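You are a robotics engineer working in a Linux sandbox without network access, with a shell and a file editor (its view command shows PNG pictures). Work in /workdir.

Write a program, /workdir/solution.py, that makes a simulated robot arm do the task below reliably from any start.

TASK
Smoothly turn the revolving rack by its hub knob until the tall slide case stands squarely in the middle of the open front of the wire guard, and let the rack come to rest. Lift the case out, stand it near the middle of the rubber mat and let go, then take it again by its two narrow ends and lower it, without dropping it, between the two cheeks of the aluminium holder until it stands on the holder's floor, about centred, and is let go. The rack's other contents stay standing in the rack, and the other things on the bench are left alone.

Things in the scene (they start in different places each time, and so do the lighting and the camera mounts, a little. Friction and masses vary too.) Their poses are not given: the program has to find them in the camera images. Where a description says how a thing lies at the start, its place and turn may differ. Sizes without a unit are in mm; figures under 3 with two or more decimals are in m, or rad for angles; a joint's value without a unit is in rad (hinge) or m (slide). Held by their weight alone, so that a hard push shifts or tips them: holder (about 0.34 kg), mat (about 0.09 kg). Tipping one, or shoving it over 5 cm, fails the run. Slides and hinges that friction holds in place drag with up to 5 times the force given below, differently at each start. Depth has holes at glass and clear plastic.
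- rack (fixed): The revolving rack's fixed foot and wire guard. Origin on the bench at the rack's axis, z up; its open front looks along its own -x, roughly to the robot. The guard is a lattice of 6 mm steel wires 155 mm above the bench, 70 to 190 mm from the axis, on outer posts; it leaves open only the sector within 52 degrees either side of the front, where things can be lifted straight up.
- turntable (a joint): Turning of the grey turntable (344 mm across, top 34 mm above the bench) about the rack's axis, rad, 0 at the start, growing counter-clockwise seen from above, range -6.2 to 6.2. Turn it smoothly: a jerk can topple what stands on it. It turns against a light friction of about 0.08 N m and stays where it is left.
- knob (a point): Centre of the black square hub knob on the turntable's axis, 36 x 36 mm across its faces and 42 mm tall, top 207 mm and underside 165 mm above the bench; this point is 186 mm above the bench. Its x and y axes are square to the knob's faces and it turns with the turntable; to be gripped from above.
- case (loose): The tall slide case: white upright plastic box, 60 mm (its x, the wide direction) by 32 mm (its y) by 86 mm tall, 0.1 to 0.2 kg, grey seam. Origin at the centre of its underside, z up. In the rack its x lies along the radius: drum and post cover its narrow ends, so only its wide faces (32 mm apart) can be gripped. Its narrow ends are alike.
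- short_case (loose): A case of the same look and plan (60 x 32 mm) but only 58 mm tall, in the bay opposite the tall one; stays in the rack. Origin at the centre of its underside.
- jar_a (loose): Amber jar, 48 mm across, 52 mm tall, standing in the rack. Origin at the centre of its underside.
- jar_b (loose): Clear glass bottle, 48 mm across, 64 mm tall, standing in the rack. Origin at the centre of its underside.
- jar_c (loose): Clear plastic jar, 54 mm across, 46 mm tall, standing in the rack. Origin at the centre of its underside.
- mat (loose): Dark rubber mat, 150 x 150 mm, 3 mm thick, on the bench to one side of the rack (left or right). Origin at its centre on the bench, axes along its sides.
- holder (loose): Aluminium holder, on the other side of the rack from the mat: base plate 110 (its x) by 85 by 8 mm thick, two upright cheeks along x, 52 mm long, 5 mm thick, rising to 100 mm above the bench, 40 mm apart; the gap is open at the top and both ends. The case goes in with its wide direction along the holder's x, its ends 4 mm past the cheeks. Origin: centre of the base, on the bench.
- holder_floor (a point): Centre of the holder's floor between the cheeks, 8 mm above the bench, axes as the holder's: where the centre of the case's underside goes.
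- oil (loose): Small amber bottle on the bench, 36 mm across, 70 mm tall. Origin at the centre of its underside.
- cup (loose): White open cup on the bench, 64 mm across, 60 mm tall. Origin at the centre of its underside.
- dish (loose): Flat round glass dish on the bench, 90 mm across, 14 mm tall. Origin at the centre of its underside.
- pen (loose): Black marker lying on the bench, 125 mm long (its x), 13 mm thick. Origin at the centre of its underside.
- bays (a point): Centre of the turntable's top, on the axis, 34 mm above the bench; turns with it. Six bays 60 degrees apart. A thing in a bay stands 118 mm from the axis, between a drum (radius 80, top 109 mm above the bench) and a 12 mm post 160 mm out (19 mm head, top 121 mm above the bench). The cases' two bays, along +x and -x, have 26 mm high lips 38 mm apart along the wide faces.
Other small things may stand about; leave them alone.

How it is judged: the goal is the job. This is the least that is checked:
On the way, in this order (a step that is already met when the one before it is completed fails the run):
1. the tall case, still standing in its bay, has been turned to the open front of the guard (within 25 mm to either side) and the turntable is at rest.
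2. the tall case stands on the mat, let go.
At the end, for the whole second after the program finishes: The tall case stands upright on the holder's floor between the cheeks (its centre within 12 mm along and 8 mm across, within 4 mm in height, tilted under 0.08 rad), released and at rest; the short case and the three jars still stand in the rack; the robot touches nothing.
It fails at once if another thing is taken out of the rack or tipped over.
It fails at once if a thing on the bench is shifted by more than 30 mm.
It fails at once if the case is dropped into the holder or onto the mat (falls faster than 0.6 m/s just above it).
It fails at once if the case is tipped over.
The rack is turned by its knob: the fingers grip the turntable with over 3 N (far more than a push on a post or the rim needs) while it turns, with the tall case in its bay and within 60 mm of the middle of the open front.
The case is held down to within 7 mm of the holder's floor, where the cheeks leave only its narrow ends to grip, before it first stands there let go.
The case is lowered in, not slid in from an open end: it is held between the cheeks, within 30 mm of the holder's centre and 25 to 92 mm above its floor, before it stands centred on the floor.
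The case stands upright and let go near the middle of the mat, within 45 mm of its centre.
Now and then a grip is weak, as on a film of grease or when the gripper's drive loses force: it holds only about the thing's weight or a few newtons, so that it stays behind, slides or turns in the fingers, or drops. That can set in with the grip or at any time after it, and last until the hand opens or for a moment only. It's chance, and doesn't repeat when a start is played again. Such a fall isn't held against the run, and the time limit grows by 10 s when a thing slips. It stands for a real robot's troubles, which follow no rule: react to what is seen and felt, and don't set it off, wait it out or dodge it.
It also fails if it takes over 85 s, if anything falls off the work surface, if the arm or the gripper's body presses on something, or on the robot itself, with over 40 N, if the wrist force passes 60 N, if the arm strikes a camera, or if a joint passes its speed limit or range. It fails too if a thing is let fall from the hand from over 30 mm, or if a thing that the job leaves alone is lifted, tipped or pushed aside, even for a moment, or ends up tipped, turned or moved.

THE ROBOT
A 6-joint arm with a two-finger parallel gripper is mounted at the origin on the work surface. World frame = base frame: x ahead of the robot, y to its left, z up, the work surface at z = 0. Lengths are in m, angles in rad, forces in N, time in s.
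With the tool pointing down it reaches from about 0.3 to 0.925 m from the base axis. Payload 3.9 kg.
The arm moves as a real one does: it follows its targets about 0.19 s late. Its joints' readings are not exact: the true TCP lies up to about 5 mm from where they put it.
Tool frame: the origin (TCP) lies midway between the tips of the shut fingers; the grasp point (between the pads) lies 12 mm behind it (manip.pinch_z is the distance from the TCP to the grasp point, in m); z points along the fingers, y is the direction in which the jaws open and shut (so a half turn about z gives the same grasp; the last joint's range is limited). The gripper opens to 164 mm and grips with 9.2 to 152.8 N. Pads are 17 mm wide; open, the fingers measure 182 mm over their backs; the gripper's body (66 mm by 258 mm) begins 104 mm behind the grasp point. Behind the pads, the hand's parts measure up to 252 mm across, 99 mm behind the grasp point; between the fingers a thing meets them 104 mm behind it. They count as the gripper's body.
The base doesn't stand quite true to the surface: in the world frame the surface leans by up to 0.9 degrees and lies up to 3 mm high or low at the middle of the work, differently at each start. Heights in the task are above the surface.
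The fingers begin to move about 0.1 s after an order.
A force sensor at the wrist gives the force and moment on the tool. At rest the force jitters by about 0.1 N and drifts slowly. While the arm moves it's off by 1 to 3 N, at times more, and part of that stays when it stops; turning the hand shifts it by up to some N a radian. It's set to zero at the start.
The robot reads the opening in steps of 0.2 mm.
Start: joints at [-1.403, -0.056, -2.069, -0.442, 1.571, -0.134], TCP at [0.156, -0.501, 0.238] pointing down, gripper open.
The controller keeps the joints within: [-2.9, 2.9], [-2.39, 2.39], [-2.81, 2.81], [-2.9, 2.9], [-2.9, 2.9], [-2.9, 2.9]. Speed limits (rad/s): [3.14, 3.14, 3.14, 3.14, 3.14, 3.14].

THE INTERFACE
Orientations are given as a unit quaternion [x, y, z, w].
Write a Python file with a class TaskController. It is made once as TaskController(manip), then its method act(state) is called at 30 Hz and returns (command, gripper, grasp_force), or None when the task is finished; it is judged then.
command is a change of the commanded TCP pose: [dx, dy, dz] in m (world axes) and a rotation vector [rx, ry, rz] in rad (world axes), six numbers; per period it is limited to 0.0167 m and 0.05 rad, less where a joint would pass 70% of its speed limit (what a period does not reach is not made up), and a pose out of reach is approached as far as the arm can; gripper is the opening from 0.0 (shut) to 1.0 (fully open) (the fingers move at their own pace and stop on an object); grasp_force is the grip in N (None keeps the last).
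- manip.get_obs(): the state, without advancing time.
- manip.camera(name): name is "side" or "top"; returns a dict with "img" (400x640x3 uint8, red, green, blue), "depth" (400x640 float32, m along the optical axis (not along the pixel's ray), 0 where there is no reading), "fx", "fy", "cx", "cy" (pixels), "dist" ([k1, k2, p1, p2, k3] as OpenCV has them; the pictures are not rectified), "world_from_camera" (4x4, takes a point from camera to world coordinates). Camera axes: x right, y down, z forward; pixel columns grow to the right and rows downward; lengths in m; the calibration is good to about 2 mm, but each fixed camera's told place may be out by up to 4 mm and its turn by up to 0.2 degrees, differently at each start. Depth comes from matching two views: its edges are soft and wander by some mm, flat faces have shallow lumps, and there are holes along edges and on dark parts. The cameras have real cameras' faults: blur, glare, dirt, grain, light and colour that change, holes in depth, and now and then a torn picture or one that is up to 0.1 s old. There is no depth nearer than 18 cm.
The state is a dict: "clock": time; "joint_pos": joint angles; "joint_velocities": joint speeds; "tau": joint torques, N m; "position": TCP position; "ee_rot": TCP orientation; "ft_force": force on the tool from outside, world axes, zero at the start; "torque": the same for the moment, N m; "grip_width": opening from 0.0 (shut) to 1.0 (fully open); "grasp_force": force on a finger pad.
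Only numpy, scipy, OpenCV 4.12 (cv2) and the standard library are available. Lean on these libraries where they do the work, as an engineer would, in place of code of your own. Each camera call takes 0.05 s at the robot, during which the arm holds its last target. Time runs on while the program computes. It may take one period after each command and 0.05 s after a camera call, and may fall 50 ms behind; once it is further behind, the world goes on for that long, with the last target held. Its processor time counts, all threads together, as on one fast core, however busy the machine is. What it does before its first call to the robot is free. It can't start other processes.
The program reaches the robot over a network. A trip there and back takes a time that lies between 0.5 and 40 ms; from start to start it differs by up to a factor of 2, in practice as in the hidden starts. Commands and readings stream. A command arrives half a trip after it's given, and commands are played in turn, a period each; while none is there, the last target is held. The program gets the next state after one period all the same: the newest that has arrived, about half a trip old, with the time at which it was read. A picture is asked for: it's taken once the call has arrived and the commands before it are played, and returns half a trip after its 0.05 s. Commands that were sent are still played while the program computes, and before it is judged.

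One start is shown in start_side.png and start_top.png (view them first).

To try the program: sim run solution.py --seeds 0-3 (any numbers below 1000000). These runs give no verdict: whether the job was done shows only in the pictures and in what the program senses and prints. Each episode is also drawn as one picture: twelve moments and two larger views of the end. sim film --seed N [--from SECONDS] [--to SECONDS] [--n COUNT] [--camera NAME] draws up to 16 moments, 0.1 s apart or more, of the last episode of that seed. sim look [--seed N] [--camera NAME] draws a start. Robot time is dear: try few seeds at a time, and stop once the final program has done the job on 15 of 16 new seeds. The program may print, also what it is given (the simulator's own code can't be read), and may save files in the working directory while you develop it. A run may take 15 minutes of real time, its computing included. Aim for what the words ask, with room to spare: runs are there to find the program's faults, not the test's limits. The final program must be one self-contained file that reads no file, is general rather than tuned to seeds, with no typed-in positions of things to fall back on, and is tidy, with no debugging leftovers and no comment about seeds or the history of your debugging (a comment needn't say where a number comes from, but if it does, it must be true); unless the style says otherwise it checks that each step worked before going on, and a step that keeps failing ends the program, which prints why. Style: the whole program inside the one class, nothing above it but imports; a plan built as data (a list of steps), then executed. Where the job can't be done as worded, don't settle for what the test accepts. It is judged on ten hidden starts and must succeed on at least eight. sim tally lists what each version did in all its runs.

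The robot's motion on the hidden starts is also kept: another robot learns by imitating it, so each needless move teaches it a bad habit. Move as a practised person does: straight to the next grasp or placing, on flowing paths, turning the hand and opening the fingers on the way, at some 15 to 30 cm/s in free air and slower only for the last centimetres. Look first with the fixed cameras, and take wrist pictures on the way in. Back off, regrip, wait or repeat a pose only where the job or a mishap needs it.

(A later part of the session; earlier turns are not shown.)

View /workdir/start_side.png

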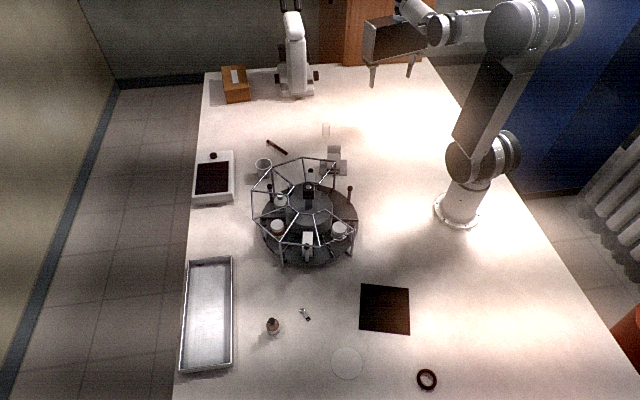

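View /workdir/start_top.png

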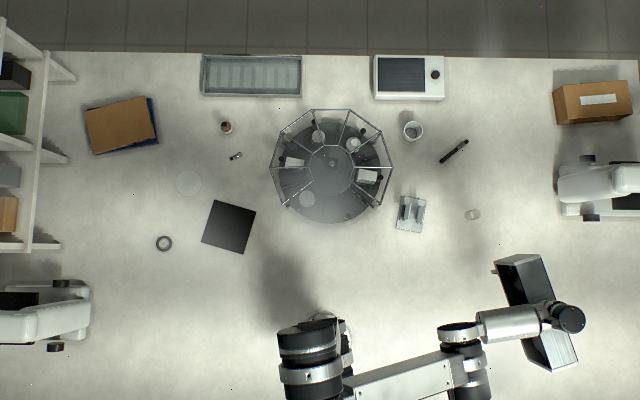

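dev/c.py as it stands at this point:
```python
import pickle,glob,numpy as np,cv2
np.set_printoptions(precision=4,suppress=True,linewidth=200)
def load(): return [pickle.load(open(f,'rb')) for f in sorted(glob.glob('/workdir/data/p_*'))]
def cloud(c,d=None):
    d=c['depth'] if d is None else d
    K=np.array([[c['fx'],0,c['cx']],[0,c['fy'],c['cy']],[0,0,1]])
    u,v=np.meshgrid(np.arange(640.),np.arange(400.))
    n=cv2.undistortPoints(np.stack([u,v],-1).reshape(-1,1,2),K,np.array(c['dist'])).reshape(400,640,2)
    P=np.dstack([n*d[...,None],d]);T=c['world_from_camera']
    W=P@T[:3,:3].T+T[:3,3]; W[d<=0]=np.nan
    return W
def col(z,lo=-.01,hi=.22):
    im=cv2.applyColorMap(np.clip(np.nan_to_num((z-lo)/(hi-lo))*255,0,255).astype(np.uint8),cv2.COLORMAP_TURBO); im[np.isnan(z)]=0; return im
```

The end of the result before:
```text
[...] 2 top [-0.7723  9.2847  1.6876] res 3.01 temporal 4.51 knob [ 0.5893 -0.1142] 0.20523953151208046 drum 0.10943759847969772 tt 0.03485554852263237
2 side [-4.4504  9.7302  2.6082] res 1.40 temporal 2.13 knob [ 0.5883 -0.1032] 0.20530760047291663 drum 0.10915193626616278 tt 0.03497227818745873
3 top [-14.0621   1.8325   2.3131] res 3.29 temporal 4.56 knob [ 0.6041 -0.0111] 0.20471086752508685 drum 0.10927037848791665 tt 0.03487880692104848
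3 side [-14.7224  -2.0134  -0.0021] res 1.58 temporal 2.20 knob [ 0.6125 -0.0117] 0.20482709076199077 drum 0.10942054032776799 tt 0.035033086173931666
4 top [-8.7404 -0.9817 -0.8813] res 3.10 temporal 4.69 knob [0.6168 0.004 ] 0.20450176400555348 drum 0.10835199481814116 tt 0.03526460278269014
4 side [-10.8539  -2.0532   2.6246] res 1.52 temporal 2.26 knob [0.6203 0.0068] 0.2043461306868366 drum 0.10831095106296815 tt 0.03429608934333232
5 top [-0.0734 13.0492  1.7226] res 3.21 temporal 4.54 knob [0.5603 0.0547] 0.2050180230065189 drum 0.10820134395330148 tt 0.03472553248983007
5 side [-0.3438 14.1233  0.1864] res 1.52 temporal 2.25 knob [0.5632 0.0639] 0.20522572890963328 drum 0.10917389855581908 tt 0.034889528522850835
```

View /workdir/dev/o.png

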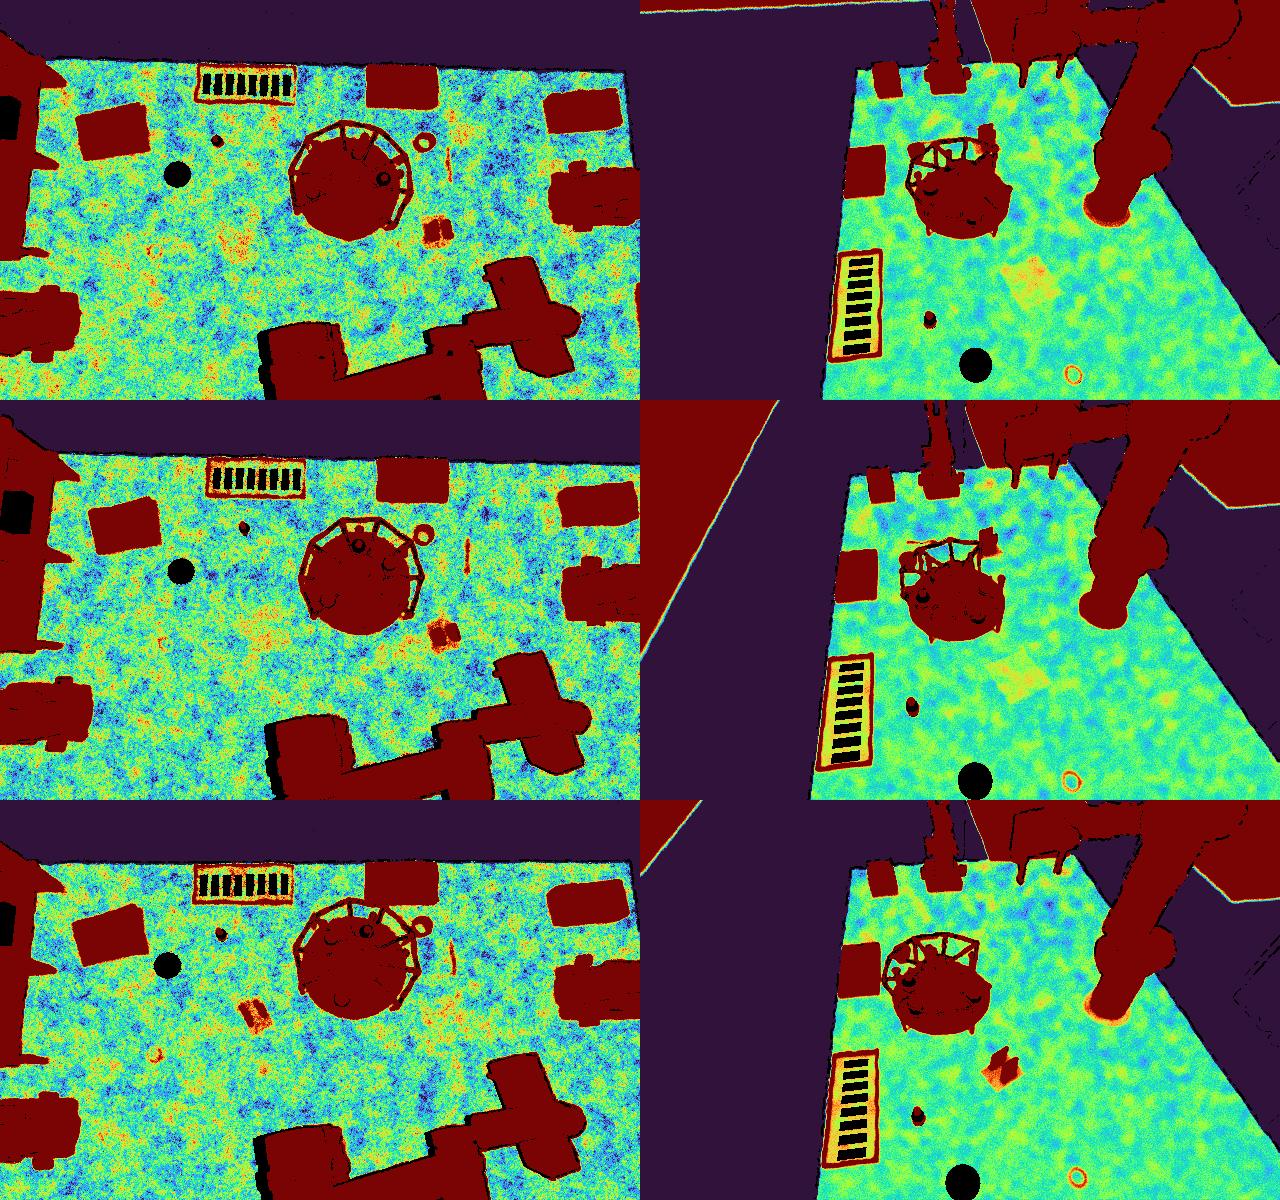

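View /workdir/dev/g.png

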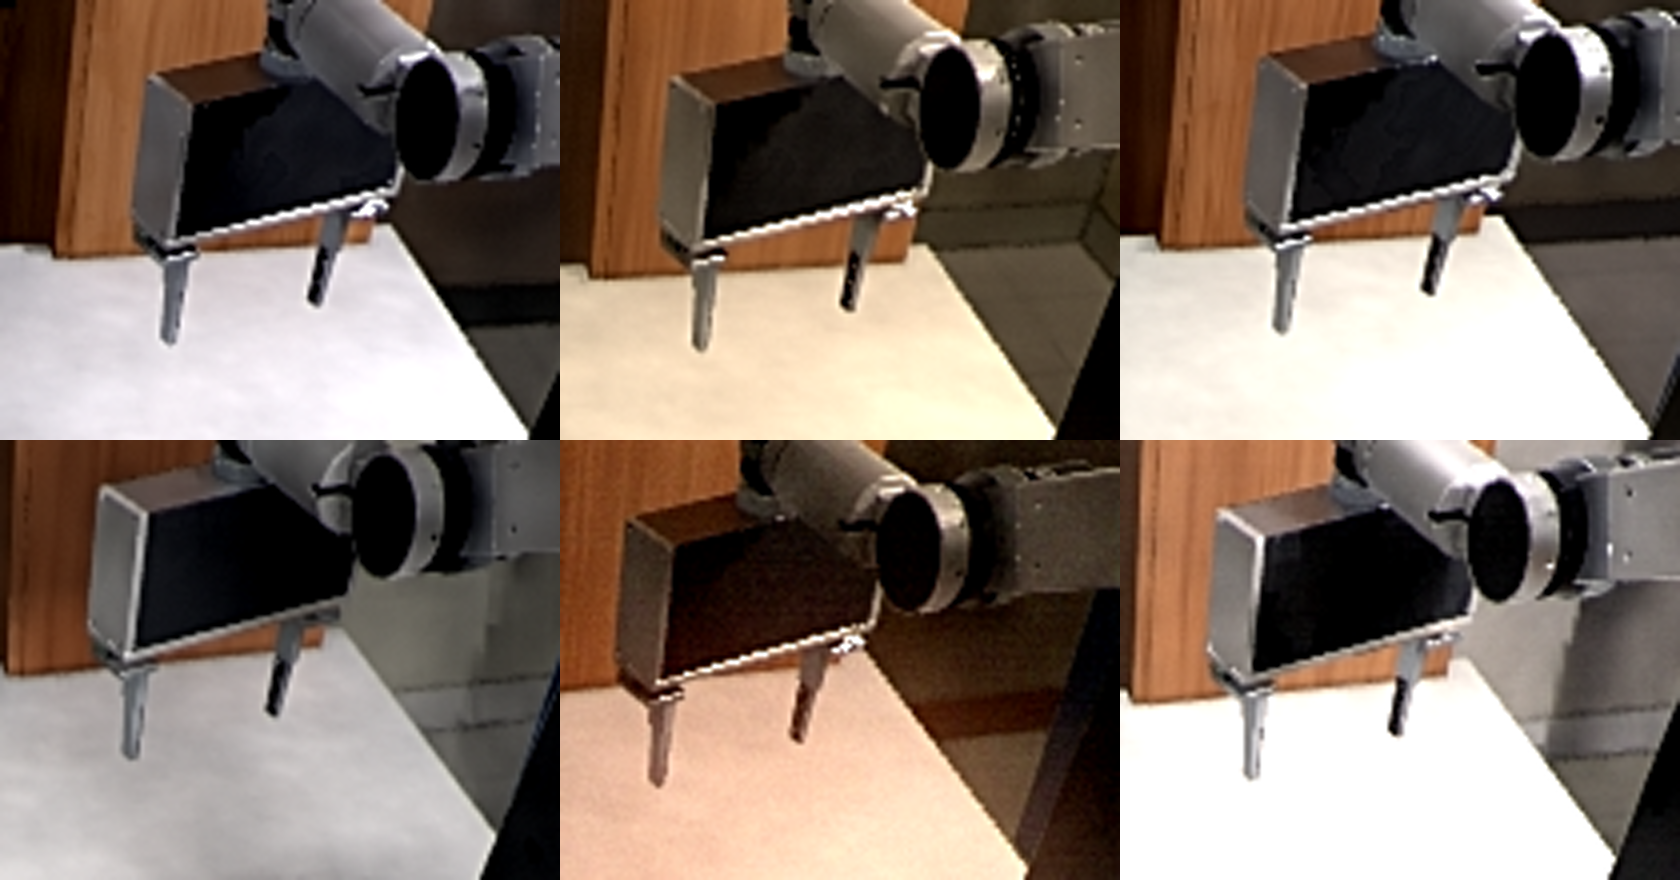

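```bash
cd /workdir/dev; cat > per.py <<'E'
import cv2, numpy as np, time
from scipy.optimize import least_squares, minimize
from scipy.spatial.transform import Rotation
from scipy import ndimage
class P:
    def make_view(s, shots, T=None):
        c=shots[0]
        K=np.array([[c['fx'],0,c['cx']],[0,c['fy'],c['cy']],[0,0,1]])
        ds=np.array([f['depth'] for f in shots]); n=(ds>0).sum(0)
        ds=np.sort(np.where(ds>0,ds,np.inf),0)
        d=(np.take_along_axis(ds,((n-1)//2)[None],0)[0]+np.take_along_axis(ds,(n//2)[None],0)[0])/2
        d[n==0]=np.nan
        u,v=np.meshgrid(np.arange(640.),np.arange(400.))
        r=cv2.undistortPoints(np.stack([u,v],-1).reshape(-1,1,2),K,np.array(c['dist'])).reshape(400,640,2)
        r=np.dstack([r,np.ones((400,640))])
        T0=c['world_from_camera']
        plane=None
        if T is None:
            W=(r*d[...,None])[::2,::2].reshape(-1,3)@T0[:3,:3].T+T0[:3,3]
            W=W[(W[:,0]>.2)&(W[:,0]<.75)&(abs(W[:,1])<.6)&(abs(W[:,2])<.025)]
            A=np.c_[W[:,0]-.5,W[:,1],np.ones(len(W))]; m=np.ones(len(W),bool)
            for _ in range(5):
                plane=np.linalg.lstsq(A[m],W[m,2],rcond=None)[0]; e=W[:,2]-A@plane; m=abs(e)<2.5*e[m].std()
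            B=np.eye(4); B[:3,:3]=Rotation.from_rotvec([plane[1],-plane[0],0]).as_matrix(); B[:3,3]=np.array([.5,0,plane[2]])-B[:3,:3]@[.5,0,0]
            T=np.linalg.inv(B)@T0
        rays=(r@T[:3,:3].T).astype(np.float32)
        return dict(K=K,dist=np.array(c['dist']),T=T,rays=rays,depth=d,pts=rays*d[...,None]+T[:3,3],holes=1-n/len(shots),plane=plane,
           grey=np.median([cv2.cvtColor(f['img'],cv2.COLOR_RGB2GRAY) for f in shots],0).astype(np.float32))
    def project(s,v,p):
        Ti=np.linalg.inv(v['T'])
        return cv2.projectPoints(np.asarray(p,float).reshape(-1,3),cv2.Rodrigues(Ti[:3,:3])[0],Ti[:3,3],v['K'],v['dist'])[0].reshape(np.shape(p)[:-1]+(2,))
    def window(s,v,c,r,z0,z1):
        uv=s.project(v,[[c[0]+r*np.cos(a),c[1]+r*np.sin(a),z] for a in np.arange(12)*np.pi/6 for z in (z0,z1)])
        lo=np.maximum(uv.min(0),0).astype(int); hi=uv.max(0).astype(int)+2
        return np.s_[lo[1]:hi[1],lo[0]:hi[0]]
    def render(s,o,R,solids):
        # solids: (x,y,yaw,hx,hy,z0,z1); hy None -> cylinder
        dx,dy,dz=R
        t=-np.float32(o[2])/dz; lab=np.zeros(t.shape,np.uint8)
        for i,(x,y,a,hx,hy,z0,z1) in enumerate(solids):
            ox,oy=float(o[0]-x),float(o[1]-y)
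            tz0=float(z1-o[2])/dz; tz1=float(z0-o[2])/dz
            if hy is None:
                A=dx*dx+dy*dy+1e-12; b=(ox*dx+oy*dy)/A; q=b*b-(ox*ox+oy*oy-hx*hx)/A
                w=np.sqrt(np.maximum(q,0)); n0=n1=-b-w; far=-b+w
            else:
                c,sn=float(np.cos(a)),float(np.sin(a))
                ix=1/(c*dx+sn*dy+1e-9); iy=1/(c*dy-sn*dx+1e-9)
                mx=-(c*ox+sn*oy)*ix; my=-(c*oy-sn*ox)*iy; wx=hx*abs(ix); wy=hy*abs(iy)
                n0,n1=mx-wx,my-wy; far=np.minimum(mx+wx,my+wy)
            near=np.maximum(np.maximum(n0,n1),tz0)
            hit=(near<np.minimum(far,tz1))&(near<t)
            t=np.where(hit,near,t); lab=np.where(hit,3*i+1+(near>tz0)*(1+(n1>n0)),lab)
        return t,lab
    def fit(s,v,model,p0,win,steps,sig=1.,ss=2,scale=.004):
        R=[cv2.resize(v['rays'][win][...,k],None,fx=ss,fy=ss) for k in range(3)]
        d=v['depth'][win]; ok=np.isfinite(d); o=v['T'][:3,3]
        def img(p):
            t=s.render(o,R,model(p))[0]
            return cv2.GaussianBlur(cv2.resize(t,d.shape[::-1],interpolation=cv2.INTER_AREA),(0,0),sig)
        f=lambda p:(img(p)-d)[ok]
        p=np.array(p0,float)
        for it in range(12):
            J=np.array([(f(p+e)-f(p-e))/2 for e in np.diag(steps)]).T
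            r=f(p); sc=np.sqrt(scale**2+ (J**2).sum(1)*.5); w=1/sc/np.sqrt(1+(r/sc/1.5)**2)
            dp=np.linalg.lstsq(J*w[:,None],-r*w,rcond=None)[0]; p+=dp*steps
            if abs(dp).max()<.05: break
        return p,img(p)-d,it
    def holder(s,p):
        x,y,a=p[:3]; n=np.array([-np.sin(a),np.cos(a)])*.0225
        return [(x,y,a,.055,.0425,0,.008),(x+n[0],y+n[1],a,.026,.0025,0,.1),(x-n[0],y-n[1],a,.026,.0025,0,.1)]
    def rack(s,p):
        x,y,a=p
        at=lambda r,b:(x+r*np.cos(a+b),y+r*np.sin(a+b))
        return [(x,y,0,.172,None,.02,.034),(x,y,0,.08,None,0,.109),(x,y,a,.018,.018,.165,.207),(*at(.118,0),a,.03,.016,0,.12),(*at(.118,np.pi),a,.03,.016,0,.092)]+[(*at(.16,k*np.pi/3),0,.007,None,0,.12) for k in range(6)]
E
cat > v4.py <<'E'
from c import *
from per import *
s=P(); D=load(); rows=[];rows2=[]
for i,(st,fr) in enumerate(D):
  V={n:s.make_view(fr[n]) for n in fr}
  x,y,h=V['top']['pts'].transpose(2,0,1)
  k=(h>.19)&(h<.22)&(x>.4)&(x<.7)&(abs(y)<.2); c=np.array([np.median(x[k]),np.median(y[k])])
  # turntable angle
  A=np.radians(np.arange(0,360,2.)); sc=np.zeros(len(A))
  for n,v in V.items():
    for b,z in((0,.12),(np.pi,.092)):
      r,t=[g.ravel() for g in np.meshgrid(np.linspace(.096,.14,8),np.linspace(-.011,.011,5))]
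      cs,sn=np.cos(A+b)[:,None],np.sin(A+b)[:,None]
      uv=s.project(v,np.stack([c[0]+r*cs-t*sn,c[1]+r*sn+t*cs,z+0*cs*r],-1)).round().astype(int)
      e=v['pts'][uv[...,1],uv[...,0],2]-z
      sc+=np.nan_to_num(np.exp(-(e/.008)**2)-np.clip((-e-.008)/.012,0,1)).mean(1)
  a=A[sc.argmax()]; far=abs((A-a+np.pi)%(2*np.pi)-np.pi)>.3
  print(i,'ang',np.degrees(a),sc.max(),sc[far].max(),np.degrees(A[far][sc[far].argmax()]))
  m=(h>.04)&(h<.11)&(np.hypot(x-c[0],y-c[1])>.22)&(x<c[0])&(x>.25)&(abs(y)<.45)
  hc=np.array([np.median(x[m]),np.median(y[m])]);q=np.c_[x[m],y[m]]-hc;q=q[np.hypot(*q.T)<.05]
  ha=max(np.radians(np.arange(-90,90,3)),key=lambda a:np.exp(-((abs(q@[-np.sin(a),np.cos(a)])-.0225)/.006)**2).sum())
  row=[];row2=[]
  for n,v in V.items():
    t=time.time()
    p,e,it=s.fit(v,s.rack,[*c,a],s.window(v,c,.19,0,.15),[.002,.002,.02],ss=1)
    print(' ',n,'rack',p[:2]*1e3,np.degrees(p[2]),it,time.time()-t); row.append(cv2.resize(col(e,-.03,.03),(400,400),interpolation=0))
    for sig in (.7,1,1.4):
      t=time.time()
      ph,e,it=s.fit(v,s.holder,[*hc,ha],s.window(v,hc,.07,0,.1),[.0015,.0015,.04],sig=sig)
      print('     holder',sig,(ph[:2]-p[:2])*1e3,np.degrees(ph[2]).round(1),it,'%.2f %.2f'%(np.nanmean(abs(e))*1e3,time.time()-t))
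      if sig==1: row.append(cv2.resize(col(e,-.03,.03),(400,400),interpolation=0))
  rows.append(np.hstack(row))
cv2.imwrite('o.png',np.vstack(rows[:4]))
E
python3 v4.py
```

View /workdir/dev/o.png

```text
0 ang 222.0 2.372206017437755 -0.8467333093447226 38.0
  top rack [528.0907 -94.0324] 221.36937382807815 4 0.04293203353881836
     holder 0.7 [-142.7167 -297.9148] 7.9 6 3.31 0.02
     holder 1 [-142.8259 -297.8413] 7.8 5 3.08 0.01
     holder 1.4 [-142.8671 -297.834 ] 7.8 5 3.19 0.01
  side rack [528.5224 -90.0331] 221.59953028031714 5 0.04248166084289551
     holder 0.7 [-141.0698 -296.1335] 6.9 5 15.61 0.01
     holder 1 [-141.0941 -295.8192] 6.8 4 15.77 0.01
     holder 1.4 [-140.8435 -294.7161] 5.5 7 16.57 0.01
1 ang 62.0 3.001971217139908 -0.6535990794680501 242.0
  top rack [ 522.2476 -101.3601] 61.41680577047799 5 0.055062294006347656
     holder 0.7 [-168.1116 -282.9915] -75.6 11 8.78 0.02
     holder 1 [-167.941  -282.2139] -76.4 11 8.58 0.02
     holder 1.4 [-168.2476 -280.6999] -77.7 11 8.47 0.02
  side rack [ 521.168  -100.1502] 61.759944115970676 4 0.0455784797668457
     holder 0.7 [-169.2756 -285.4381] -58.1 11 19.20 0.02
     holder 1 [-168.9506 -283.0918] -54.6 11 18.63 0.02
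     holder 1.4 [-167.9057 -278.4413] -48.8 11 17.94 0.02
2 ang 280.0 2.465798267094236 -1.5327094602482705 224.0
  top rack [ 594.3855 -112.1746] 278.99178780236855 5 0.05449414253234863
     holder 0.7 [-155.8431  325.1578] 28.6 11 3.24 0.02
     holder 1 [-155.4703  324.7451] 27.4 11 2.89 0.02
     holder 1.4 [-155.9034  324.3652] 27.3 11 2.98 0.02
  side rack [ 587.6477 -111.7156] 279.04377991096277 5 0.046388864517211914
     holder 0.7 [-155.8548  323.6081] 28.3 10 2.18 0.02
     holder 1 [-155.4779  324.0104] 28.7 7 2.22 0.02
     holder 1.4 [-155.1989  324.5522] 29.2 7 2.71 0.02
3 ang 272.0 1.6275343756649692 -1.054060203015333 100.0
  top rack [603.5423 -11.3491] 272.46306709234995 3 0.03616833686828613
     holder 0.7 [-156.4895 -327.2258] -93.1 11 8.67 0.02
     holder 1 [-156.679  -325.7373] -92.2 11 8.44 0.02
     holder 1.4 [-156.6869 -324.6207] -94.5 11 8.12 0.02
  side rack [608.478  -20.0382] 272.5175295608386 7 0.06309127807617188
     holder 0.7 [-157.4436 -325.8254] -83.0 11 22.80 0.02
     holder 1 [-157.2801 -321.3229] -85.7 11 23.16 0.02
     holder 1.4 [-158.74   -324.8766] -77.9 11 22.04 0.02
4 ang 52.0 2.818605064040927 -0.6783439448920392 114.00000000000001
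  top rack [619.5385   3.8589] 51.14511044384512 5 0.05421638488769531
     holder 0.7 [-174.4033  330.9723] -2.4 11 3.29 0.02
     holder 1 [-174.405   330.7705] -2.2 10 3.00 0.02
     holder 1.4 [-174.3402  330.6312] -2.2 8 3.17 0.02
  side rack [618.1463  -1.2227] 52.03497165070856 4 0.04260611534118652
     holder 0.7 [-176.4995  331.24  ] -0.7 11 1.99 0.03
     holder 1 [-176.3383  331.3249] -0.6 9 2.02 0.02
     holder 1.4 [-175.9644  331.6509] -0.3 7 2.40 0.02
5 ang 46.0 2.131629198326203 -1.2138502527773007 226.0
  top rack [562.5826  58.2564] 45.17463884679818 4 0.04522299766540527
     holder 0.7 [-163.1992  260.9055] -12.5 8 3.88 0.02
     holder 1 [-163.2848  260.8162] -12.3 5 3.58 0.01
     holder 1.4 [-163.3861  260.6315] -12.0 4 3.63 0.01
  side rack [563.4867  60.8109] 44.75262372960247 5 0.050431251525878906
     holder 0.7 [-163.0297  260.3357] -11.2 7 1.90 0.02
     holder 1 [-162.9082  260.4217] -11.1 5 1.90 0.01
     holder 1.4 [-162.7223  260.5669] -10.8 5 2.28 0.01
```

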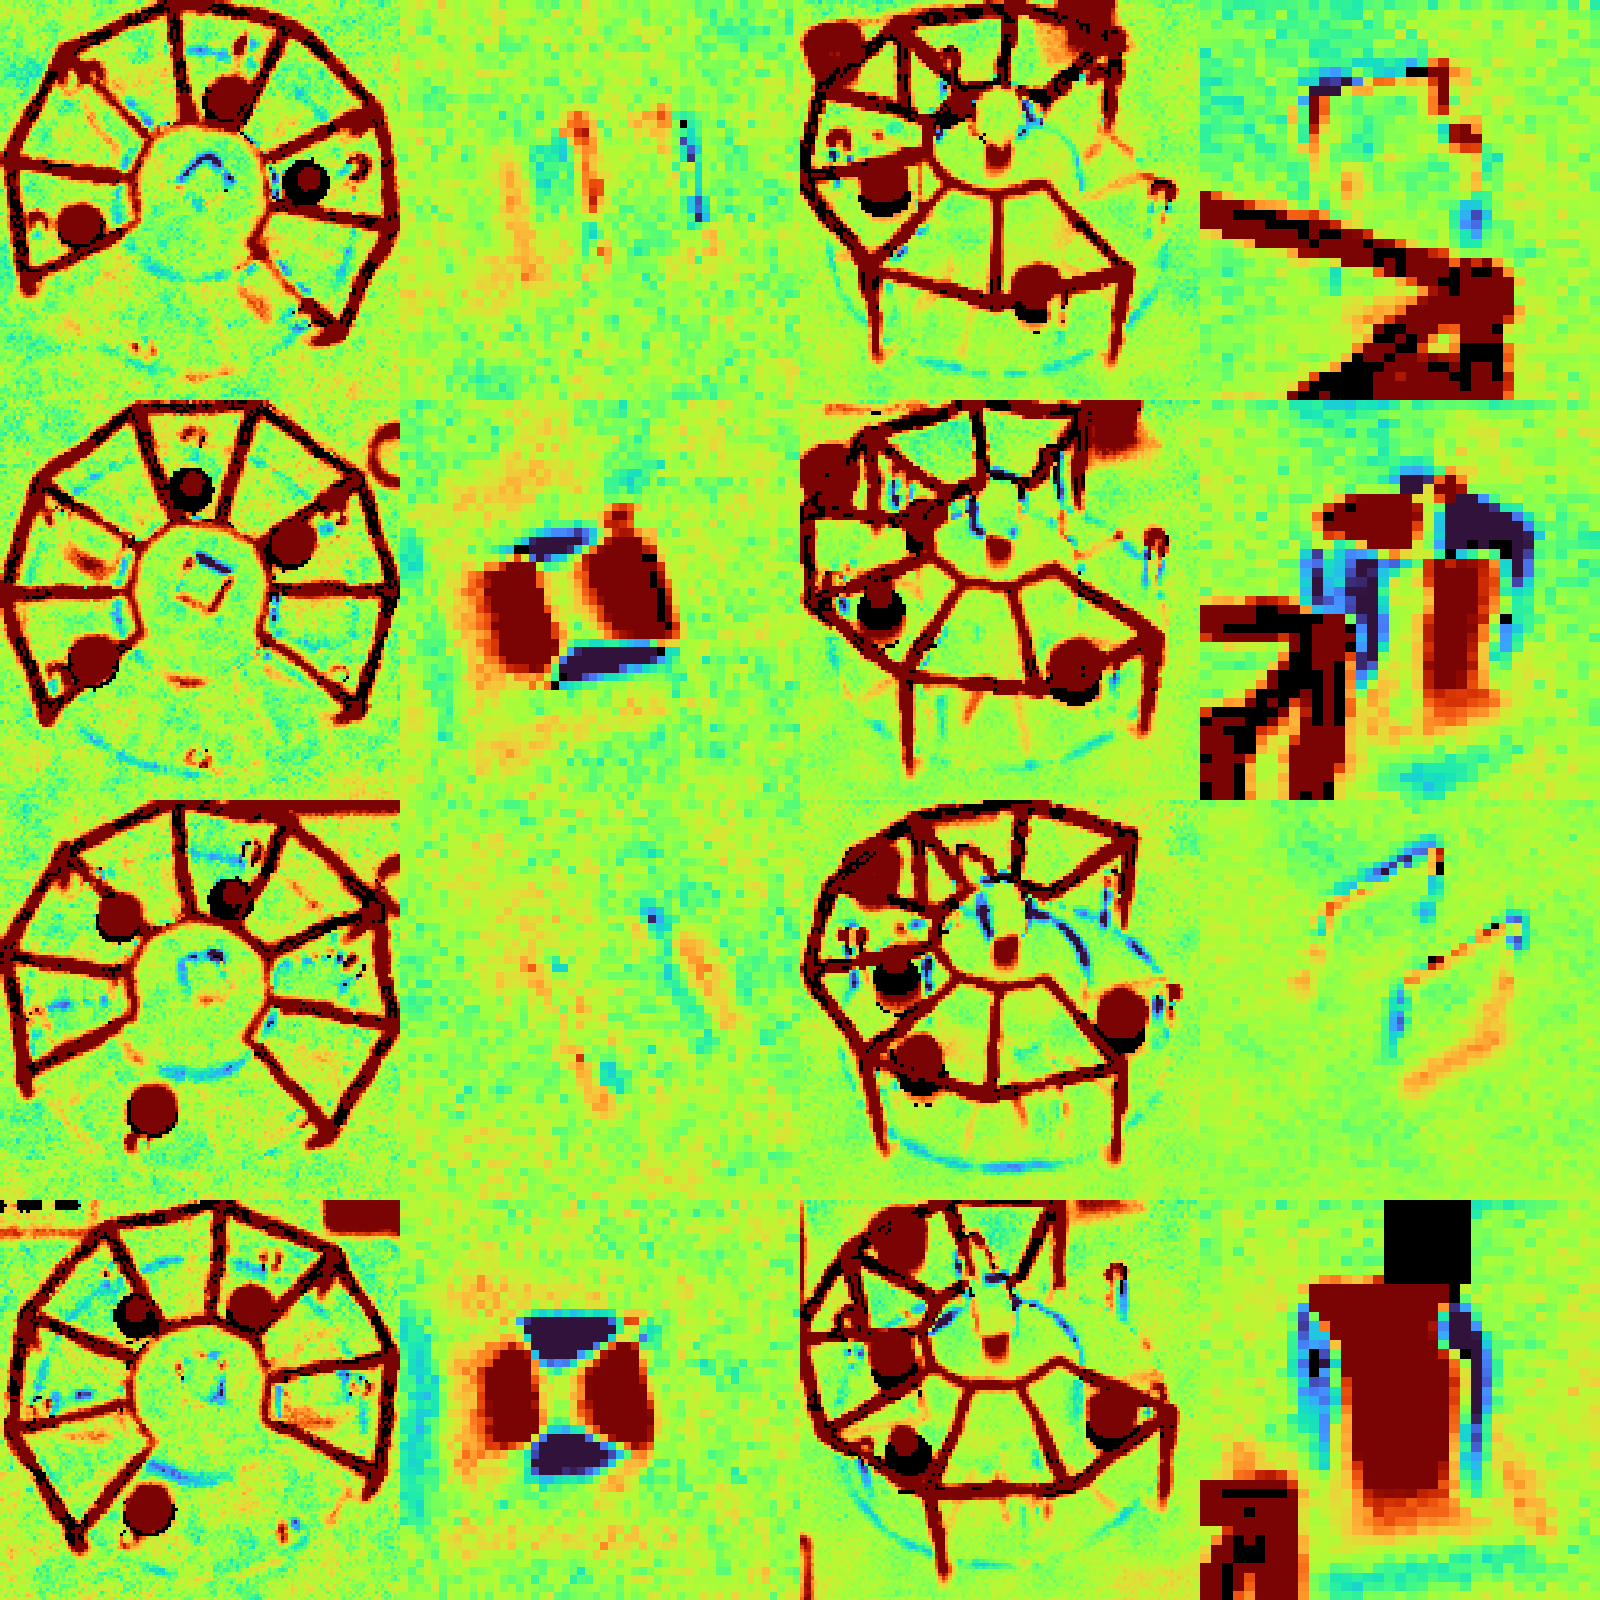

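```bash
cd /workdir; cat > solution.py <<'E'
import cv2
import numpy as np
from scipy import ndimage
from scipy.spatial.transform import Rotation


class TaskController:
    """Turns the rack, stands the tall case on the mat, regrips it and lowers it into the holder."""

    DT = 1 / 30
    FULL_OPEN = 0.164
    FAST, NEAR, CREEP = 0.27, 0.08, 0.012
    YAW_RATE, RACK_RATE = 1.3, 0.7
    WRIST_LIMIT, WRIST_OFFSET = 2.7, 0.07
    SOFT_GRIP, KNOB_GRIP, CASE_GRIP = 10.0, 40.0, 30.0

    CASE_X, CASE_Y, CASE_Z = 0.060, 0.032, 0.086
    KNOB, KNOB_Z, KNOB_TOP = 0.036, 0.188, 0.207
    TABLE_Z, BAY_RADIUS, GUARD_Z = 0.034, 0.118, 0.155
    MAT, MAT_Z, FLOOR_Z, CHEEK_Z = 0.150, 0.003, 0.008, 0.100
    HOLD_Z = 0.067
    CARRY_Z = 0.185

    class Failed(Exception):
        pass

    def __init__(self, manip):
        self.manip = manip
        self.state = None
        self.cameras = {}
        self.grip_force = self.SOFT_GRIP
        self.shift = np.zeros(3)
        self.plan = [
            ("survey", self.survey),
            ("grip knob", self.grip_knob),
            ("turn rack", self.turn_rack),
            ("grip case", self.grip_in_rack),
            ("mat", self.stand_on_mat),
            ("regrip", self.regrip),
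            ("carry", self.carry_to_holder),
            ("lower", self.lower_into_holder),
            ("leave", self.leave),
        ]
        self.run = self.execute()

    def act(self, state):
        self.state = state
        return next(self.run, None)

    def execute(self):
        for name, step in self.plan:
            self.step_name = name
            try:
                yield from step()
            except self.Failed as why:
                print(name, why)
                return

    # ------------------------------------------------------------------ steps

    def survey(self):
        shots = {name: [self.manip.camera(name) for _ in range(3)] for name in ("top", "side")}
        self.level_cameras(shots)
        views = [self.merge(name, shots[name]) for name in shots]
        self.find_rack(views)
        self.mat = self.find_mat(views[0])
        self.holder = self.find_holder(views)
        self.start_motion()
        yield from ()

    def grip_knob(self):
        turn = self.wrap(self.front - self.bay)
        wrist = self.base_angle(self.axis)
        options = [y for y in self.bay + np.arange(-8, 9) * np.pi / 2
                   if max(abs(wrist - y), abs(wrist - y - turn)) < self.WRIST_LIMIT]
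        yaw = min(options, key=lambda y: abs(y - self.pose[3]) + 2 * abs(self.wrap(y - self.bay, np.pi)))
        above = self.hand([*self.axis, self.KNOB_TOP + 0.055], yaw, 0.075)
        yield from self.glide([(above, self.FAST), (self.hand([*self.axis, self.KNOB_Z], yaw, 0.075), 0.12)])
        yield from self.settle()
        zero = self.force()
        self.zero = zero
        self.grip_force = self.SOFT_GRIP
        for i in range(45):
            pose = self.pose.copy()
            pose[4] = 0.0
            pose[:2] += self.give(zero)
            if i == 30: self.grip_force = self.KNOB_GRIP
            yield self.command(pose)

    def give(self, zero):
        f = (self.force() - zero)[:2]
        return np.clip(f * 0.00001, -0.0005, 0.0005)

    def turn_rack(self):
        turn = self.wrap(self.front - self.bay)
        goal = self.pose + [0, 0, 0, turn, 0]
        track = []
        for step in [*self.profile([(goal, self.FAST)], self.RACK_RATE, 1.0), *np.zeros((15, 5))]:
            step[:2] += self.give(self.zero)
            yield self.command(self.pose + step)
            track.append(self.measured())
        track = np.array(track)
        jaw = np.c_[-np.sin(track[:, 3]), np.cos(track[:, 3])]
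        axis = np.linalg.lstsq(jaw, (jaw * track[:, :2]).sum(1), rcond=None)[0]
        self.shift[:2] = axis - self.axis
        view = self.look("side")
        (self.bay,), _ = self.fit([view], lambda p: self.rack_solids([*self.axis, p[0]]), [self.front], [0.02],
                                  self.axis, 0.19, 0.15, 1)
        print('shift', self.shift, 'bay err', np.degrees(self.wrap(self.bay - self.front)))

    def grip_in_rack(self):
        xy = self.axis + self.BAY_RADIUS * self.heading(self.front)
        yaw = self.nearest_yaw(self.front, xy)
        yield from self.open_to(0.062)
        legs = []
        z = self.KNOB_Z
        if abs(yaw - self.pose[3]) > 0.3:
            z = self.KNOB_TOP + 0.035
            legs.append((self.hand([*self.axis, z], self.pose[3], 0.062), 0.15))
        legs += [(self.hand([*xy, z], yaw, 0.062), 0.2),
                 (self.hand([*xy, self.TABLE_Z + self.HOLD_Z], yaw, 0.062), 0.14)]
        yield from self.glide(legs)
        yield from self.settle()
        yield from self.close_on(self.CASE_Y)

    def stand_on_mat(self):
        yaw = self.nearest_yaw(self.holder[2], self.mat)
        up = self.pose.copy()
        up[2] = self.CARRY_Z + self.HOLD_Z
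        at = lambda z: self.hand([*self.mat, z + self.HOLD_Z], yaw, 0)
        yield from self.glide([(self.pose + [0, 0, 0.02, 0, 0], self.NEAR), (up, 0.2), (at(self.CARRY_Z), self.FAST),
                               (at(self.MAT_Z + 0.03), self.FAST), (at(self.MAT_Z + 0.005), self.NEAR)])
        yield from self.touch_down(at(self.MAT_Z - 0.004)[2])

    def touch_down(self, lowest):
        yield from self.settle()
        zero = self.force()[2]
        while self.pose[2] > lowest:
            if self.force()[2] - zero > 2.0:
                pose = self.pose.copy()
                pose[2] = self.measured()[2]
                yield self.command(pose)
                return
            yield self.command(self.pose - [0, 0, self.CREEP * self.DT, 0, 0])

    def regrip(self):
        yield from self.settle()
        yield from self.open_to(0.1)
        goal = self.pose.copy()
        goal[3] = self.nearest_yaw(self.holder[2] + np.pi / 2, self.holder[:2])
        yield from self.glide([(goal, self.FAST)])
        yield from self.settle()
        self.look("side")
        yield from self.close_on(self.CASE_X)

    def carry_to_holder(self):
        up = self.pose.copy()
        up[2] = self.CARRY_Z + self.HOLD_Z
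        at = lambda z: self.hand([*self.holder[:2], z + self.HOLD_Z], self.pose[3], 0)
        yield from self.glide([(up, 0.22), (at(self.CARRY_Z), self.FAST), (at(self.CHEEK_Z + 0.018), 0.15)])
        yield from self.settle()
        self.look("side", 3)

    def lower_into_holder(self):
        at = lambda z: self.hand([*self.holder[:2], z + self.HOLD_Z], self.pose[3], 0)
        zero = self.force()
        def watch():
            if self.force()[2] - zero[2] > 5:
                raise self.Failed("bump")
        yield from self.glide([(at(self.CHEEK_Z - 0.008), 0.025), (at(self.FLOOR_Z + 0.005), self.NEAR)], watch)
        yield from self.touch_down(at(self.FLOOR_Z - 0.004)[2])

    def leave(self):
        yield from self.settle()
        yield from self.open_to(0.085)
        yield from self.glide([(self.pose + [0, 0, 0.08, 0, 0], 0.2)])
        yield from self.settle()
        self.look("side", 3)

    # ------------------------------------------------------------------ motion

    @staticmethod
    def wrap(angle, period=2 * np.pi):
        return (angle + period / 2) % period - period / 2

    @staticmethod
    def heading(angle):
        return np.array([np.cos(angle), np.sin(angle)])

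    def base_angle(self, xy):
        return np.arctan2(xy[1], xy[0]) - np.arcsin(self.WRIST_OFFSET / np.hypot(*xy[:2]))

    def nearest_yaw(self, yaw, xy):
        options = [y for y in yaw + np.arange(-4, 5) * np.pi if abs(self.base_angle(xy) - y) < self.WRIST_LIMIT]
        return min(options, key=lambda y: abs(y - self.pose[3]))

    def hand(self, point, yaw, opening):
        return np.array([*(point + self.shift), yaw, opening])

    def measured(self):
        tool = Rotation.from_quat(self.state["ee_rot"])
        point = self.state["position"] - tool.apply([0, 0, self.manip.pinch_z])
        x_axis = self.lean.inv().apply(tool.apply([1, 0, 0]))
        q = self.state["joint_pos"]
        yaw = q[0] - q[5] + self.wrap(np.arctan2(x_axis[1], x_axis[0]) - q[0] + q[5])
        return np.array([*self.lean.inv().apply(point - self.origin), yaw, self.state["grip_width"] * self.FULL_OPEN])

    def force(self):
        return np.array(self.state["ft_force"])

    def start_motion(self):
        self.pose = self.measured()
        self.sent = np.array(self.state["position"]), Rotation.from_quat(self.state["ee_rot"])

    def command(self, pose):
        self.pose = np.array(pose, float)
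        tool = self.lean * Rotation.from_euler("xz", [np.pi, pose[3]])
        tcp = self.origin + self.lean.apply(pose[:3]) + tool.apply([0, 0, self.manip.pinch_z])
        move, turn = tcp - self.sent[0], (tool * self.sent[1].inv()).as_rotvec()
        move *= 0.015 / max(np.linalg.norm(move), 0.015)
        turn *= 0.048 / max(np.linalg.norm(turn), 0.048)
        self.sent = self.sent[0] + move, Rotation.from_rotvec(turn) * self.sent[1]
        return np.r_[move, turn], float(np.clip(pose[4] / self.FULL_OPEN, 0, 1)), self.grip_force

    def profile(self, legs, yaw_rate, ease):
        steps, last = [], self.pose
        for goal, speed in legs:
            change = goal - last
            count = int(max(np.linalg.norm(change[:3]) / speed, abs(change[3]) / yaw_rate) / self.DT) + 1
            steps += [change / count] * count
            last = goal
        window = np.hanning(int(ease / self.DT) + 2)[1:-1]
        return np.transpose([np.convolve(column, window / window.sum()) for column in np.transpose(steps)])

    def glide(self, legs, watch=lambda: None):
        for step in self.profile(legs, self.YAW_RATE, 0.45):
            yield self.command(self.pose + step)
            watch()

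    def settle(self):
        for _ in range(12):
            yield self.command(self.pose)

    def open_to(self, opening):
        for _ in range(45):
            yield self.command([*self.pose[:4], opening])
            if self.measured()[4] > opening - 0.008:
                return

    def close_on(self, width):
        self.grip_force = self.CASE_GRIP
        for _ in range(30):
            yield self.command([*self.pose[:4], 0])
        if abs(self.measured()[4] - width) > 0.004:
            raise self.Failed("no grip")

    # ------------------------------------------------------------------ cameras

    def level_cameras(self, shots):
        planes = []
        for name, (shot, *_) in shots.items():
            matrix = np.array([[shot["fx"], 0, shot["cx"]], [0, shot["fy"], shot["cy"]], [0, 0, 1]])
            dist, told = np.array(shot["dist"], float), np.array(shot["world_from_camera"])
            rows, cols = shot["depth"].shape
            pixels = np.dstack(np.meshgrid(np.arange(cols), np.arange(rows))).astype(np.float32)
            rays = cv2.undistortPoints(pixels.reshape(-1, 1, 2), matrix, dist).reshape(rows, cols, 2)
            rays = np.dstack([rays, np.ones((rows, cols))]) @ told[:3, :3].T
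            points = np.vstack([(rays[::3, ::3] * s["depth"][::3, ::3, None]).reshape(-1, 3) for s in shots[name]])
            points += told[:3, 3]
            reach = np.hypot(points[:, 0], points[:, 1])
            points = points[(points[:, 0] > 0.15) & (reach < 0.8) & (abs(points[:, 2]) < 0.025)]
            design, flat = np.c_[points[:, :2], np.ones(len(points))], np.ones(len(points), bool)
            for _ in range(5):
                plane = np.linalg.lstsq(design[flat], points[flat, 2], rcond=None)[0]
                error = points[:, 2] - design @ plane
                flat = abs(error) < 2.5 * error[flat].std()
            planes.append(plane)
            level = Rotation.from_rotvec([plane[1], -plane[0], 0]).inv().as_matrix()
            self.cameras[name] = dict(matrix=matrix, dist=dist, rotation=level @ told[:3, :3],
                                      eye=level @ (told[:3, 3] - [0, 0, plane[2]]),
                                      rays=(rays @ level.T).astype(np.float32))
        plane = np.mean(planes, axis=0)
        self.lean, self.origin = Rotation.from_rotvec([plane[1], -plane[0], 0]), np.array([0, 0, plane[2]])

    def merge(self, name, shots):
        depths = np.array([shot["depth"] for shot in shots])
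        count = (depths > 0).sum(0)[None]
        depths = np.sort(np.where(depths > 0, depths, np.nan), axis=0)
        depth = (np.take_along_axis(depths, (count - 1) // 2, 0) + np.take_along_axis(depths, count // 2, 0))[0] / 2
        return dict(self.cameras[name], depth=depth, images=[shot["img"] for shot in shots])

    def look(self, name, count=2):
        return self.merge(name, [self.manip.camera(name) for _ in range(count)])

    @staticmethod
    def cloud(view):
        return view["rays"] * view["depth"][..., None] + view["eye"]

    @staticmethod
    def project(view, points):
        local = (np.reshape(points, (-1, 3)) - view["eye"]) @ view["rotation"]
        x, y = local[:, 0] / local[:, 2], local[:, 1] / local[:, 2]
        k1, k2, p1, p2, k3 = view["dist"]
        r2 = x * x + y * y
        gain = 1 + r2 * (k1 + r2 * (k2 + r2 * k3))
        bent = np.c_[x * gain + 2 * p1 * x * y + p2 * (r2 + 2 * x * x), y * gain + 2 * p2 * x * y + p1 * (r2 + 2 * y * y)]
        return (bent * np.diag(view["matrix"])[:2] + view["matrix"][:2, 2]).reshape(np.shape(points)[:-1] + (2,))

    def sample(self, view, image, points):
        return cv2.remap(image.astype(np.float32), self.project(view, points).astype(np.float32), None, cv2.INTER_LINEAR)

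    def crop(self, view, xy, radius, height, fine):
        rim = [[*(xy + radius * self.heading(a)), z] for a in np.arange(12) * np.pi / 6 for z in (0, height)]
        pixels = self.project(view, np.array(rim))
        (u0, v0), (u1, v1) = np.maximum(pixels.min(0), 0).astype(int), pixels.max(0).astype(int) + 2
        window = np.s_[v0:v1, u0:u1]
        rays = cv2.split(cv2.resize(view["rays"][window], None, fx=fine, fy=fine))
        return dict(eye=view["eye"], rays=rays, depth=view["depth"][window], window=window)

    @staticmethod
    def render(crop, solids):
        (ex, ey, ez), (dx, dy, dz) = map(float, crop["eye"]), crop["rays"]
        depth = -ez / dz
        for solid in solids:
            x, y, yaw, half_x, half_y, bottom, top = map(float, solid)
            ox, oy = ex - x, ey - y
            if half_y == 0:
                square = dx * dx + dy * dy + 1e-12
                middle = -(ox * dx + oy * dy) / square
                half = np.sqrt(np.maximum(middle * middle - (ox * ox + oy * oy - half_x * half_x) / square, 0))
                enter, leave = middle - half, middle + half
            else:
                c, s = float(np.cos(yaw)), float(np.sin(yaw))
                ix, iy = 1 / (c * dx + s * dy + 1e-9), 1 / (c * dy - s * dx + 1e-9)
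                mx, my, wx, wy = -(c * ox + s * oy) * ix, -(c * oy - s * ox) * iy, half_x * abs(ix), half_y * abs(iy)
                enter, leave = np.maximum(mx - wx, my - wy), np.minimum(mx + wx, my + wy)
            enter, leave = np.maximum(enter, (top - ez) / dz), np.minimum(leave, (bottom - ez) / dz)
            depth = np.where(enter < np.minimum(leave, depth), enter, depth)
        return cv2.GaussianBlur(cv2.resize(depth, crop["depth"].shape[::-1], interpolation=cv2.INTER_AREA), (0, 0), 1.0)

    def fit(self, views, solids, guess, steps, xy, radius, height, fine=2):
        crops = [self.crop(view, xy, radius, height, fine) for view in views]
        seen = np.concatenate([crop["depth"].ravel() for crop in crops])
        predict = lambda p: np.concatenate([self.render(crop, solids(p)).ravel() for crop in crops])
        p = np.array(guess, float)
        for _ in range(10):
            images = [self.render(crop, solids(p)) for crop in crops]
            hidden = [ndimage.binary_dilation(crop["depth"] < ndimage.minimum_filter(image, 7) - 0.02)
                      for crop, image in zip(crops, images)]
            use = np.isfinite(seen) & ~np.concatenate([mask.ravel() for mask in hidden])
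            error = (seen - np.concatenate([image.ravel() for image in images]))[use]
            slope = np.transpose([(predict(p + step) - predict(p - step))[use] / 2 for step in np.diag(steps)])
            noise = np.sqrt(0.004 ** 2 + 0.5 * (slope ** 2).sum(1))
            weight = 1 / np.hypot(noise, error / 1.5)
            change = np.linalg.lstsq(slope * weight[:, None], error * weight, rcond=None)[0]
            p += change * steps
            if abs(change).max() < 0.08:
                break
        return p, crops

    def support(self, crops, solids, background=()):
        votes = []
        for crop in crops:
            with_it, without = self.render(crop, [*background, *solids]), self.render(crop, background)
            gap = without - with_it
            error = crop["depth"] - with_it
            use = (gap > 0.015) & np.isfinite(error)
            votes.append(abs(error[use]) < 0.006 + 0.15 * gap[use])
        votes = np.concatenate(votes)
        return votes.sum() / max(len(votes), 20)

    # ------------------------------------------------------------------ things

    def rack_solids(self, p):
        x, y, bay = p
        at = lambda radius, angle: (x, y) + radius * self.heading(bay + angle)
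        return [(x, y, 0, 0.172, 0, 0.02, self.TABLE_Z), (x, y, 0, 0.08, 0, 0, 0.109),
                (x, y, bay, 0.018, 0.018, 0.165, self.KNOB_TOP),
                *[(*at(0.16, k * np.pi / 3), 0, 0.007, 0, 0, 0.121) for k in range(6)],
                (*at(self.BAY_RADIUS, np.pi), bay, 0.03, 0.016, 0, 0.092),
                (*at(self.BAY_RADIUS, 0), bay, 0.03, 0.016, 0, 0.12)]

    def holder_solids(self, p):
        x, y, yaw = p
        across = self.heading(yaw + np.pi / 2)
        return [(x, y, yaw, 0.055, 0.0425, 0, self.FLOOR_Z),
                *[(*((x, y) + side * 0.0225 * across), yaw, 0.026, 0.0025, 0, self.CHEEK_Z) for side in (-1, 1)]]

    def blobs(self, points, mask, smallest):
        labels, count = ndimage.label(mask)
        sizes = np.bincount(labels.ravel())
        return [points[labels == i] for i in range(1, count + 1) if sizes[i] >= smallest]

    def around(self, xy, angles, along, across, z):
        c, s = np.cos(angles)[:, None], np.sin(angles)[:, None]
        return np.dstack([xy[0] + c * along - s * across, xy[1] + s * along + c * across, z + 0 * c * along])

    def find_rack(self, views):
        clouds = [self.cloud(view) for view in views]
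        x, y, z = np.moveaxis(clouds[0], 2, 0)
        reach = np.hypot(x, y)
        ring = np.array([[r * np.cos(a), r * np.sin(a), 0] for r in (0.045, 0.055) for a in np.arange(12) * np.pi / 6])
        best, xy = 0.4, None
        for blob in self.blobs(clouds[0], (abs(z - 0.2) < 0.02) & (x > 0.2) & (reach < 0.9), 30):
            centre = np.median(blob[:, :2], axis=0)
            drum = np.mean(abs(self.sample(views[0], z, (ring + [*centre, 0.109])[None]) - 0.109) < 0.015)
            if drum > best:
                best, xy = drum, centre
        if xy is None:
            raise self.Failed("the rack's knob is not in view")

        angles = np.radians(np.arange(0, 360, 2))
        along, across = (grid.ravel() for grid in np.meshgrid(np.linspace(0.096, 0.14, 8), np.linspace(-0.011, 0.011, 5)))
        score = 0
        for view, cloud in zip(views, clouds):
            for offset, top in ((0, 0.120), (np.pi, 0.092)):
                error = self.sample(view, cloud[..., 2], self.around(xy, angles + offset, along, across, top)) - top
                score += np.nan_to_num(np.exp(-(error / 0.008) ** 2) - np.clip(-(error + 0.008) / 0.012, 0, 1)).mean(1)
        guess = [*xy, angles[score.argmax()]]
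        fits = [self.fit([view], self.rack_solids, guess, [0.002, 0.002, 0.02], xy, 0.21, 0.17, 1) for view in views]
        *xy, self.bay = np.mean([p for p, _ in fits], axis=0)
        self.axis = np.array(xy)

        corners = np.array([self.heading(a) for a in np.radians(np.linspace(52, 308, 8))])
        wires = np.vstack([np.linspace(0.09 * corners, 0.19 * corners, 12).reshape(-1, 2),
                           np.linspace(0.19 * corners[:-1], 0.19 * corners[1:], 12).reshape(-1, 2)])
        fronts = np.arctan2(-xy[1], -xy[0]) + np.radians(np.arange(-60, 60, 0.5))
        score = 0
        for view, (p, (crop,)) in zip(views, fits):
            view["eye"][:2] += self.axis - p[:2]
            nearer = self.render(crop, self.rack_solids([*self.axis, p[2]])) - crop["depth"]
            image = np.zeros_like(view["depth"])
            image[crop["window"]] = np.nan_to_num(np.clip(nearer / 0.04, 0, 1), nan=1)
            image = cv2.GaussianBlur(image, (0, 0), 1.5)
            score += self.sample(view, image, self.around(xy, fronts, *wires.T, self.GUARD_Z)).mean(1)
        self.front = fronts[score.argmax()]

    def find_mat(self, view):
        cell, span = 0.003, np.arange(-0.55, 0.55, 0.003)
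        x, y = np.meshgrid(self.axis[0] + span, self.axis[1] + span)
        grid = np.dstack([x, y, np.full_like(x, self.MAT_Z)])
        grey = self.sample(view, np.median([image.max(2) for image in view["images"]], axis=0), grid)
        height = cv2.medianBlur(np.nan_to_num(self.sample(view, self.cloud(view)[..., 2], grid)), 5)
        low = (abs(height) < 0.016) & (grey > -1)
        best, centre = 0.035, None
        for share in np.arange(0.15, 0.8, 0.08):
            dark = (low & (grey < share * np.median(grey[low]))).astype(np.uint8)
            dark = cv2.morphologyEx(dark, cv2.MORPH_OPEN, np.ones((5, 5)))
            for outline in cv2.findContours(dark, cv2.RETR_EXTERNAL, cv2.CHAIN_APPROX_SIMPLE)[0]:
                middle, sides, _ = cv2.minAreaRect(outline)
                error = abs(np.r_[sides, np.sqrt(cv2.contourArea(outline))] * cell + cell - self.MAT).sum()
                if error < best:
                    best, centre = error, self.axis + span[0] + np.array(middle) * cell
        if centre is None:
            raise self.Failed("the mat is not in view")
        return centre

    def find_holder(self, views):
        cloud = self.cloud(views[0])
        offset, z = cloud[..., :2] - self.axis, cloud[..., 2]
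        distance, across = np.linalg.norm(offset, axis=2), self.heading(self.front + np.pi / 2)
        tall = (z > 0.035) & (z < 0.115) & (distance > 0.22) & (distance < 0.55)
        tall &= (offset @ across) * ((self.mat - self.axis) @ across) < 0
        points = np.where(tall[..., None], cloud, np.nan)
        best, pose = 0.6, None
        for blob in self.blobs(points, ndimage.binary_dilation(tall, iterations=7), 400):
            blob = blob[np.isfinite(blob[:, 0]), :2]
            xy = np.mean(np.percentile(blob, [5, 95], axis=0), axis=0)
            if np.percentile(np.linalg.norm(blob - xy, axis=1), 70) > 0.06:
                continue
            crops = [self.crop(view, xy, 0.07, self.CHEEK_Z, 2) for view in views]
            yaw = max(np.radians(np.arange(-90, 90, 12)), key=lambda a: self.support(crops, self.holder_solids([*xy, a])))
            p, crops = self.fit(views, self.holder_solids, [*xy, yaw], [0.0015, 0.0015, 0.04], xy, 0.07, self.CHEEK_Z)
            score = self.support(crops[:1], self.holder_solids(p))
            if score > best:
                best, pose = score, p
        if pose is None:
            raise self.Failed("the holder is not in view")
        self.hscore = best
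        return pose
E
cat > dev/off.py <<'E'
import sys; sys.path.insert(0,'/workdir')
from c import *
import time
from solution import TaskController as T
class M:
    pinch_z=.0115
    def __init__(s,fr): s.it={n:iter(fr[n]) for n in fr}
    def camera(s,n): return next(s.it[n])
for st,fr in load():
    c=T(M(fr)); c.state=st; t=time.process_time()
    list(c.survey())
    print(c.axis,np.degrees([c.bay,c.front]),c.mat,c.holder[:2]-c.axis,np.degrees(c.holder[2]).round(1),round(c.hscore,2),'t',round(time.process_time()-t,2),np.hypot(*(c.mat-c.axis)))
E
cd dev; OMP_NUM_THREADS=1 OPENBLAS_NUM_THREADS=1 python3 off.py
```

```text
[ 0.5282 -0.092 ] [221.4943 170.6172] [0.3522 0.2538] [-0.1419 -0.2974] 7.9 0.88 t 0.38 0.38798989227092384
[ 0.5217 -0.1008] [ 61.5728 182.0673] [0.3676 0.2099] [-0.1672 -0.281 ] 17.7 0.81 t 0.31 0.3467855123461186
[ 0.5909 -0.1118] [279.0042 168.7822] [ 0.4194 -0.4116] [-0.1553  0.3241] 28.4 0.83 t 0.26 0.3453355326517837
[ 0.606  -0.0156] [272.4617 190.0262] [0.4413 0.2375] [-0.1573 -0.3246] -0.1 0.9 t 0.28 0.3019672226814848
[0.6188 0.0013] [  51.636  -189.8838] [ 0.4658 -0.3098] [-0.1757  0.3312] -1.2 0.9 t 0.25 0.34663662204801715
[0.5628 0.0594] [  44.9299 -184.4767] [ 0.3576 -0.282 ] [-0.1627  0.2608] -11.6 0.9 t 0.24 0.3983468176325031
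```

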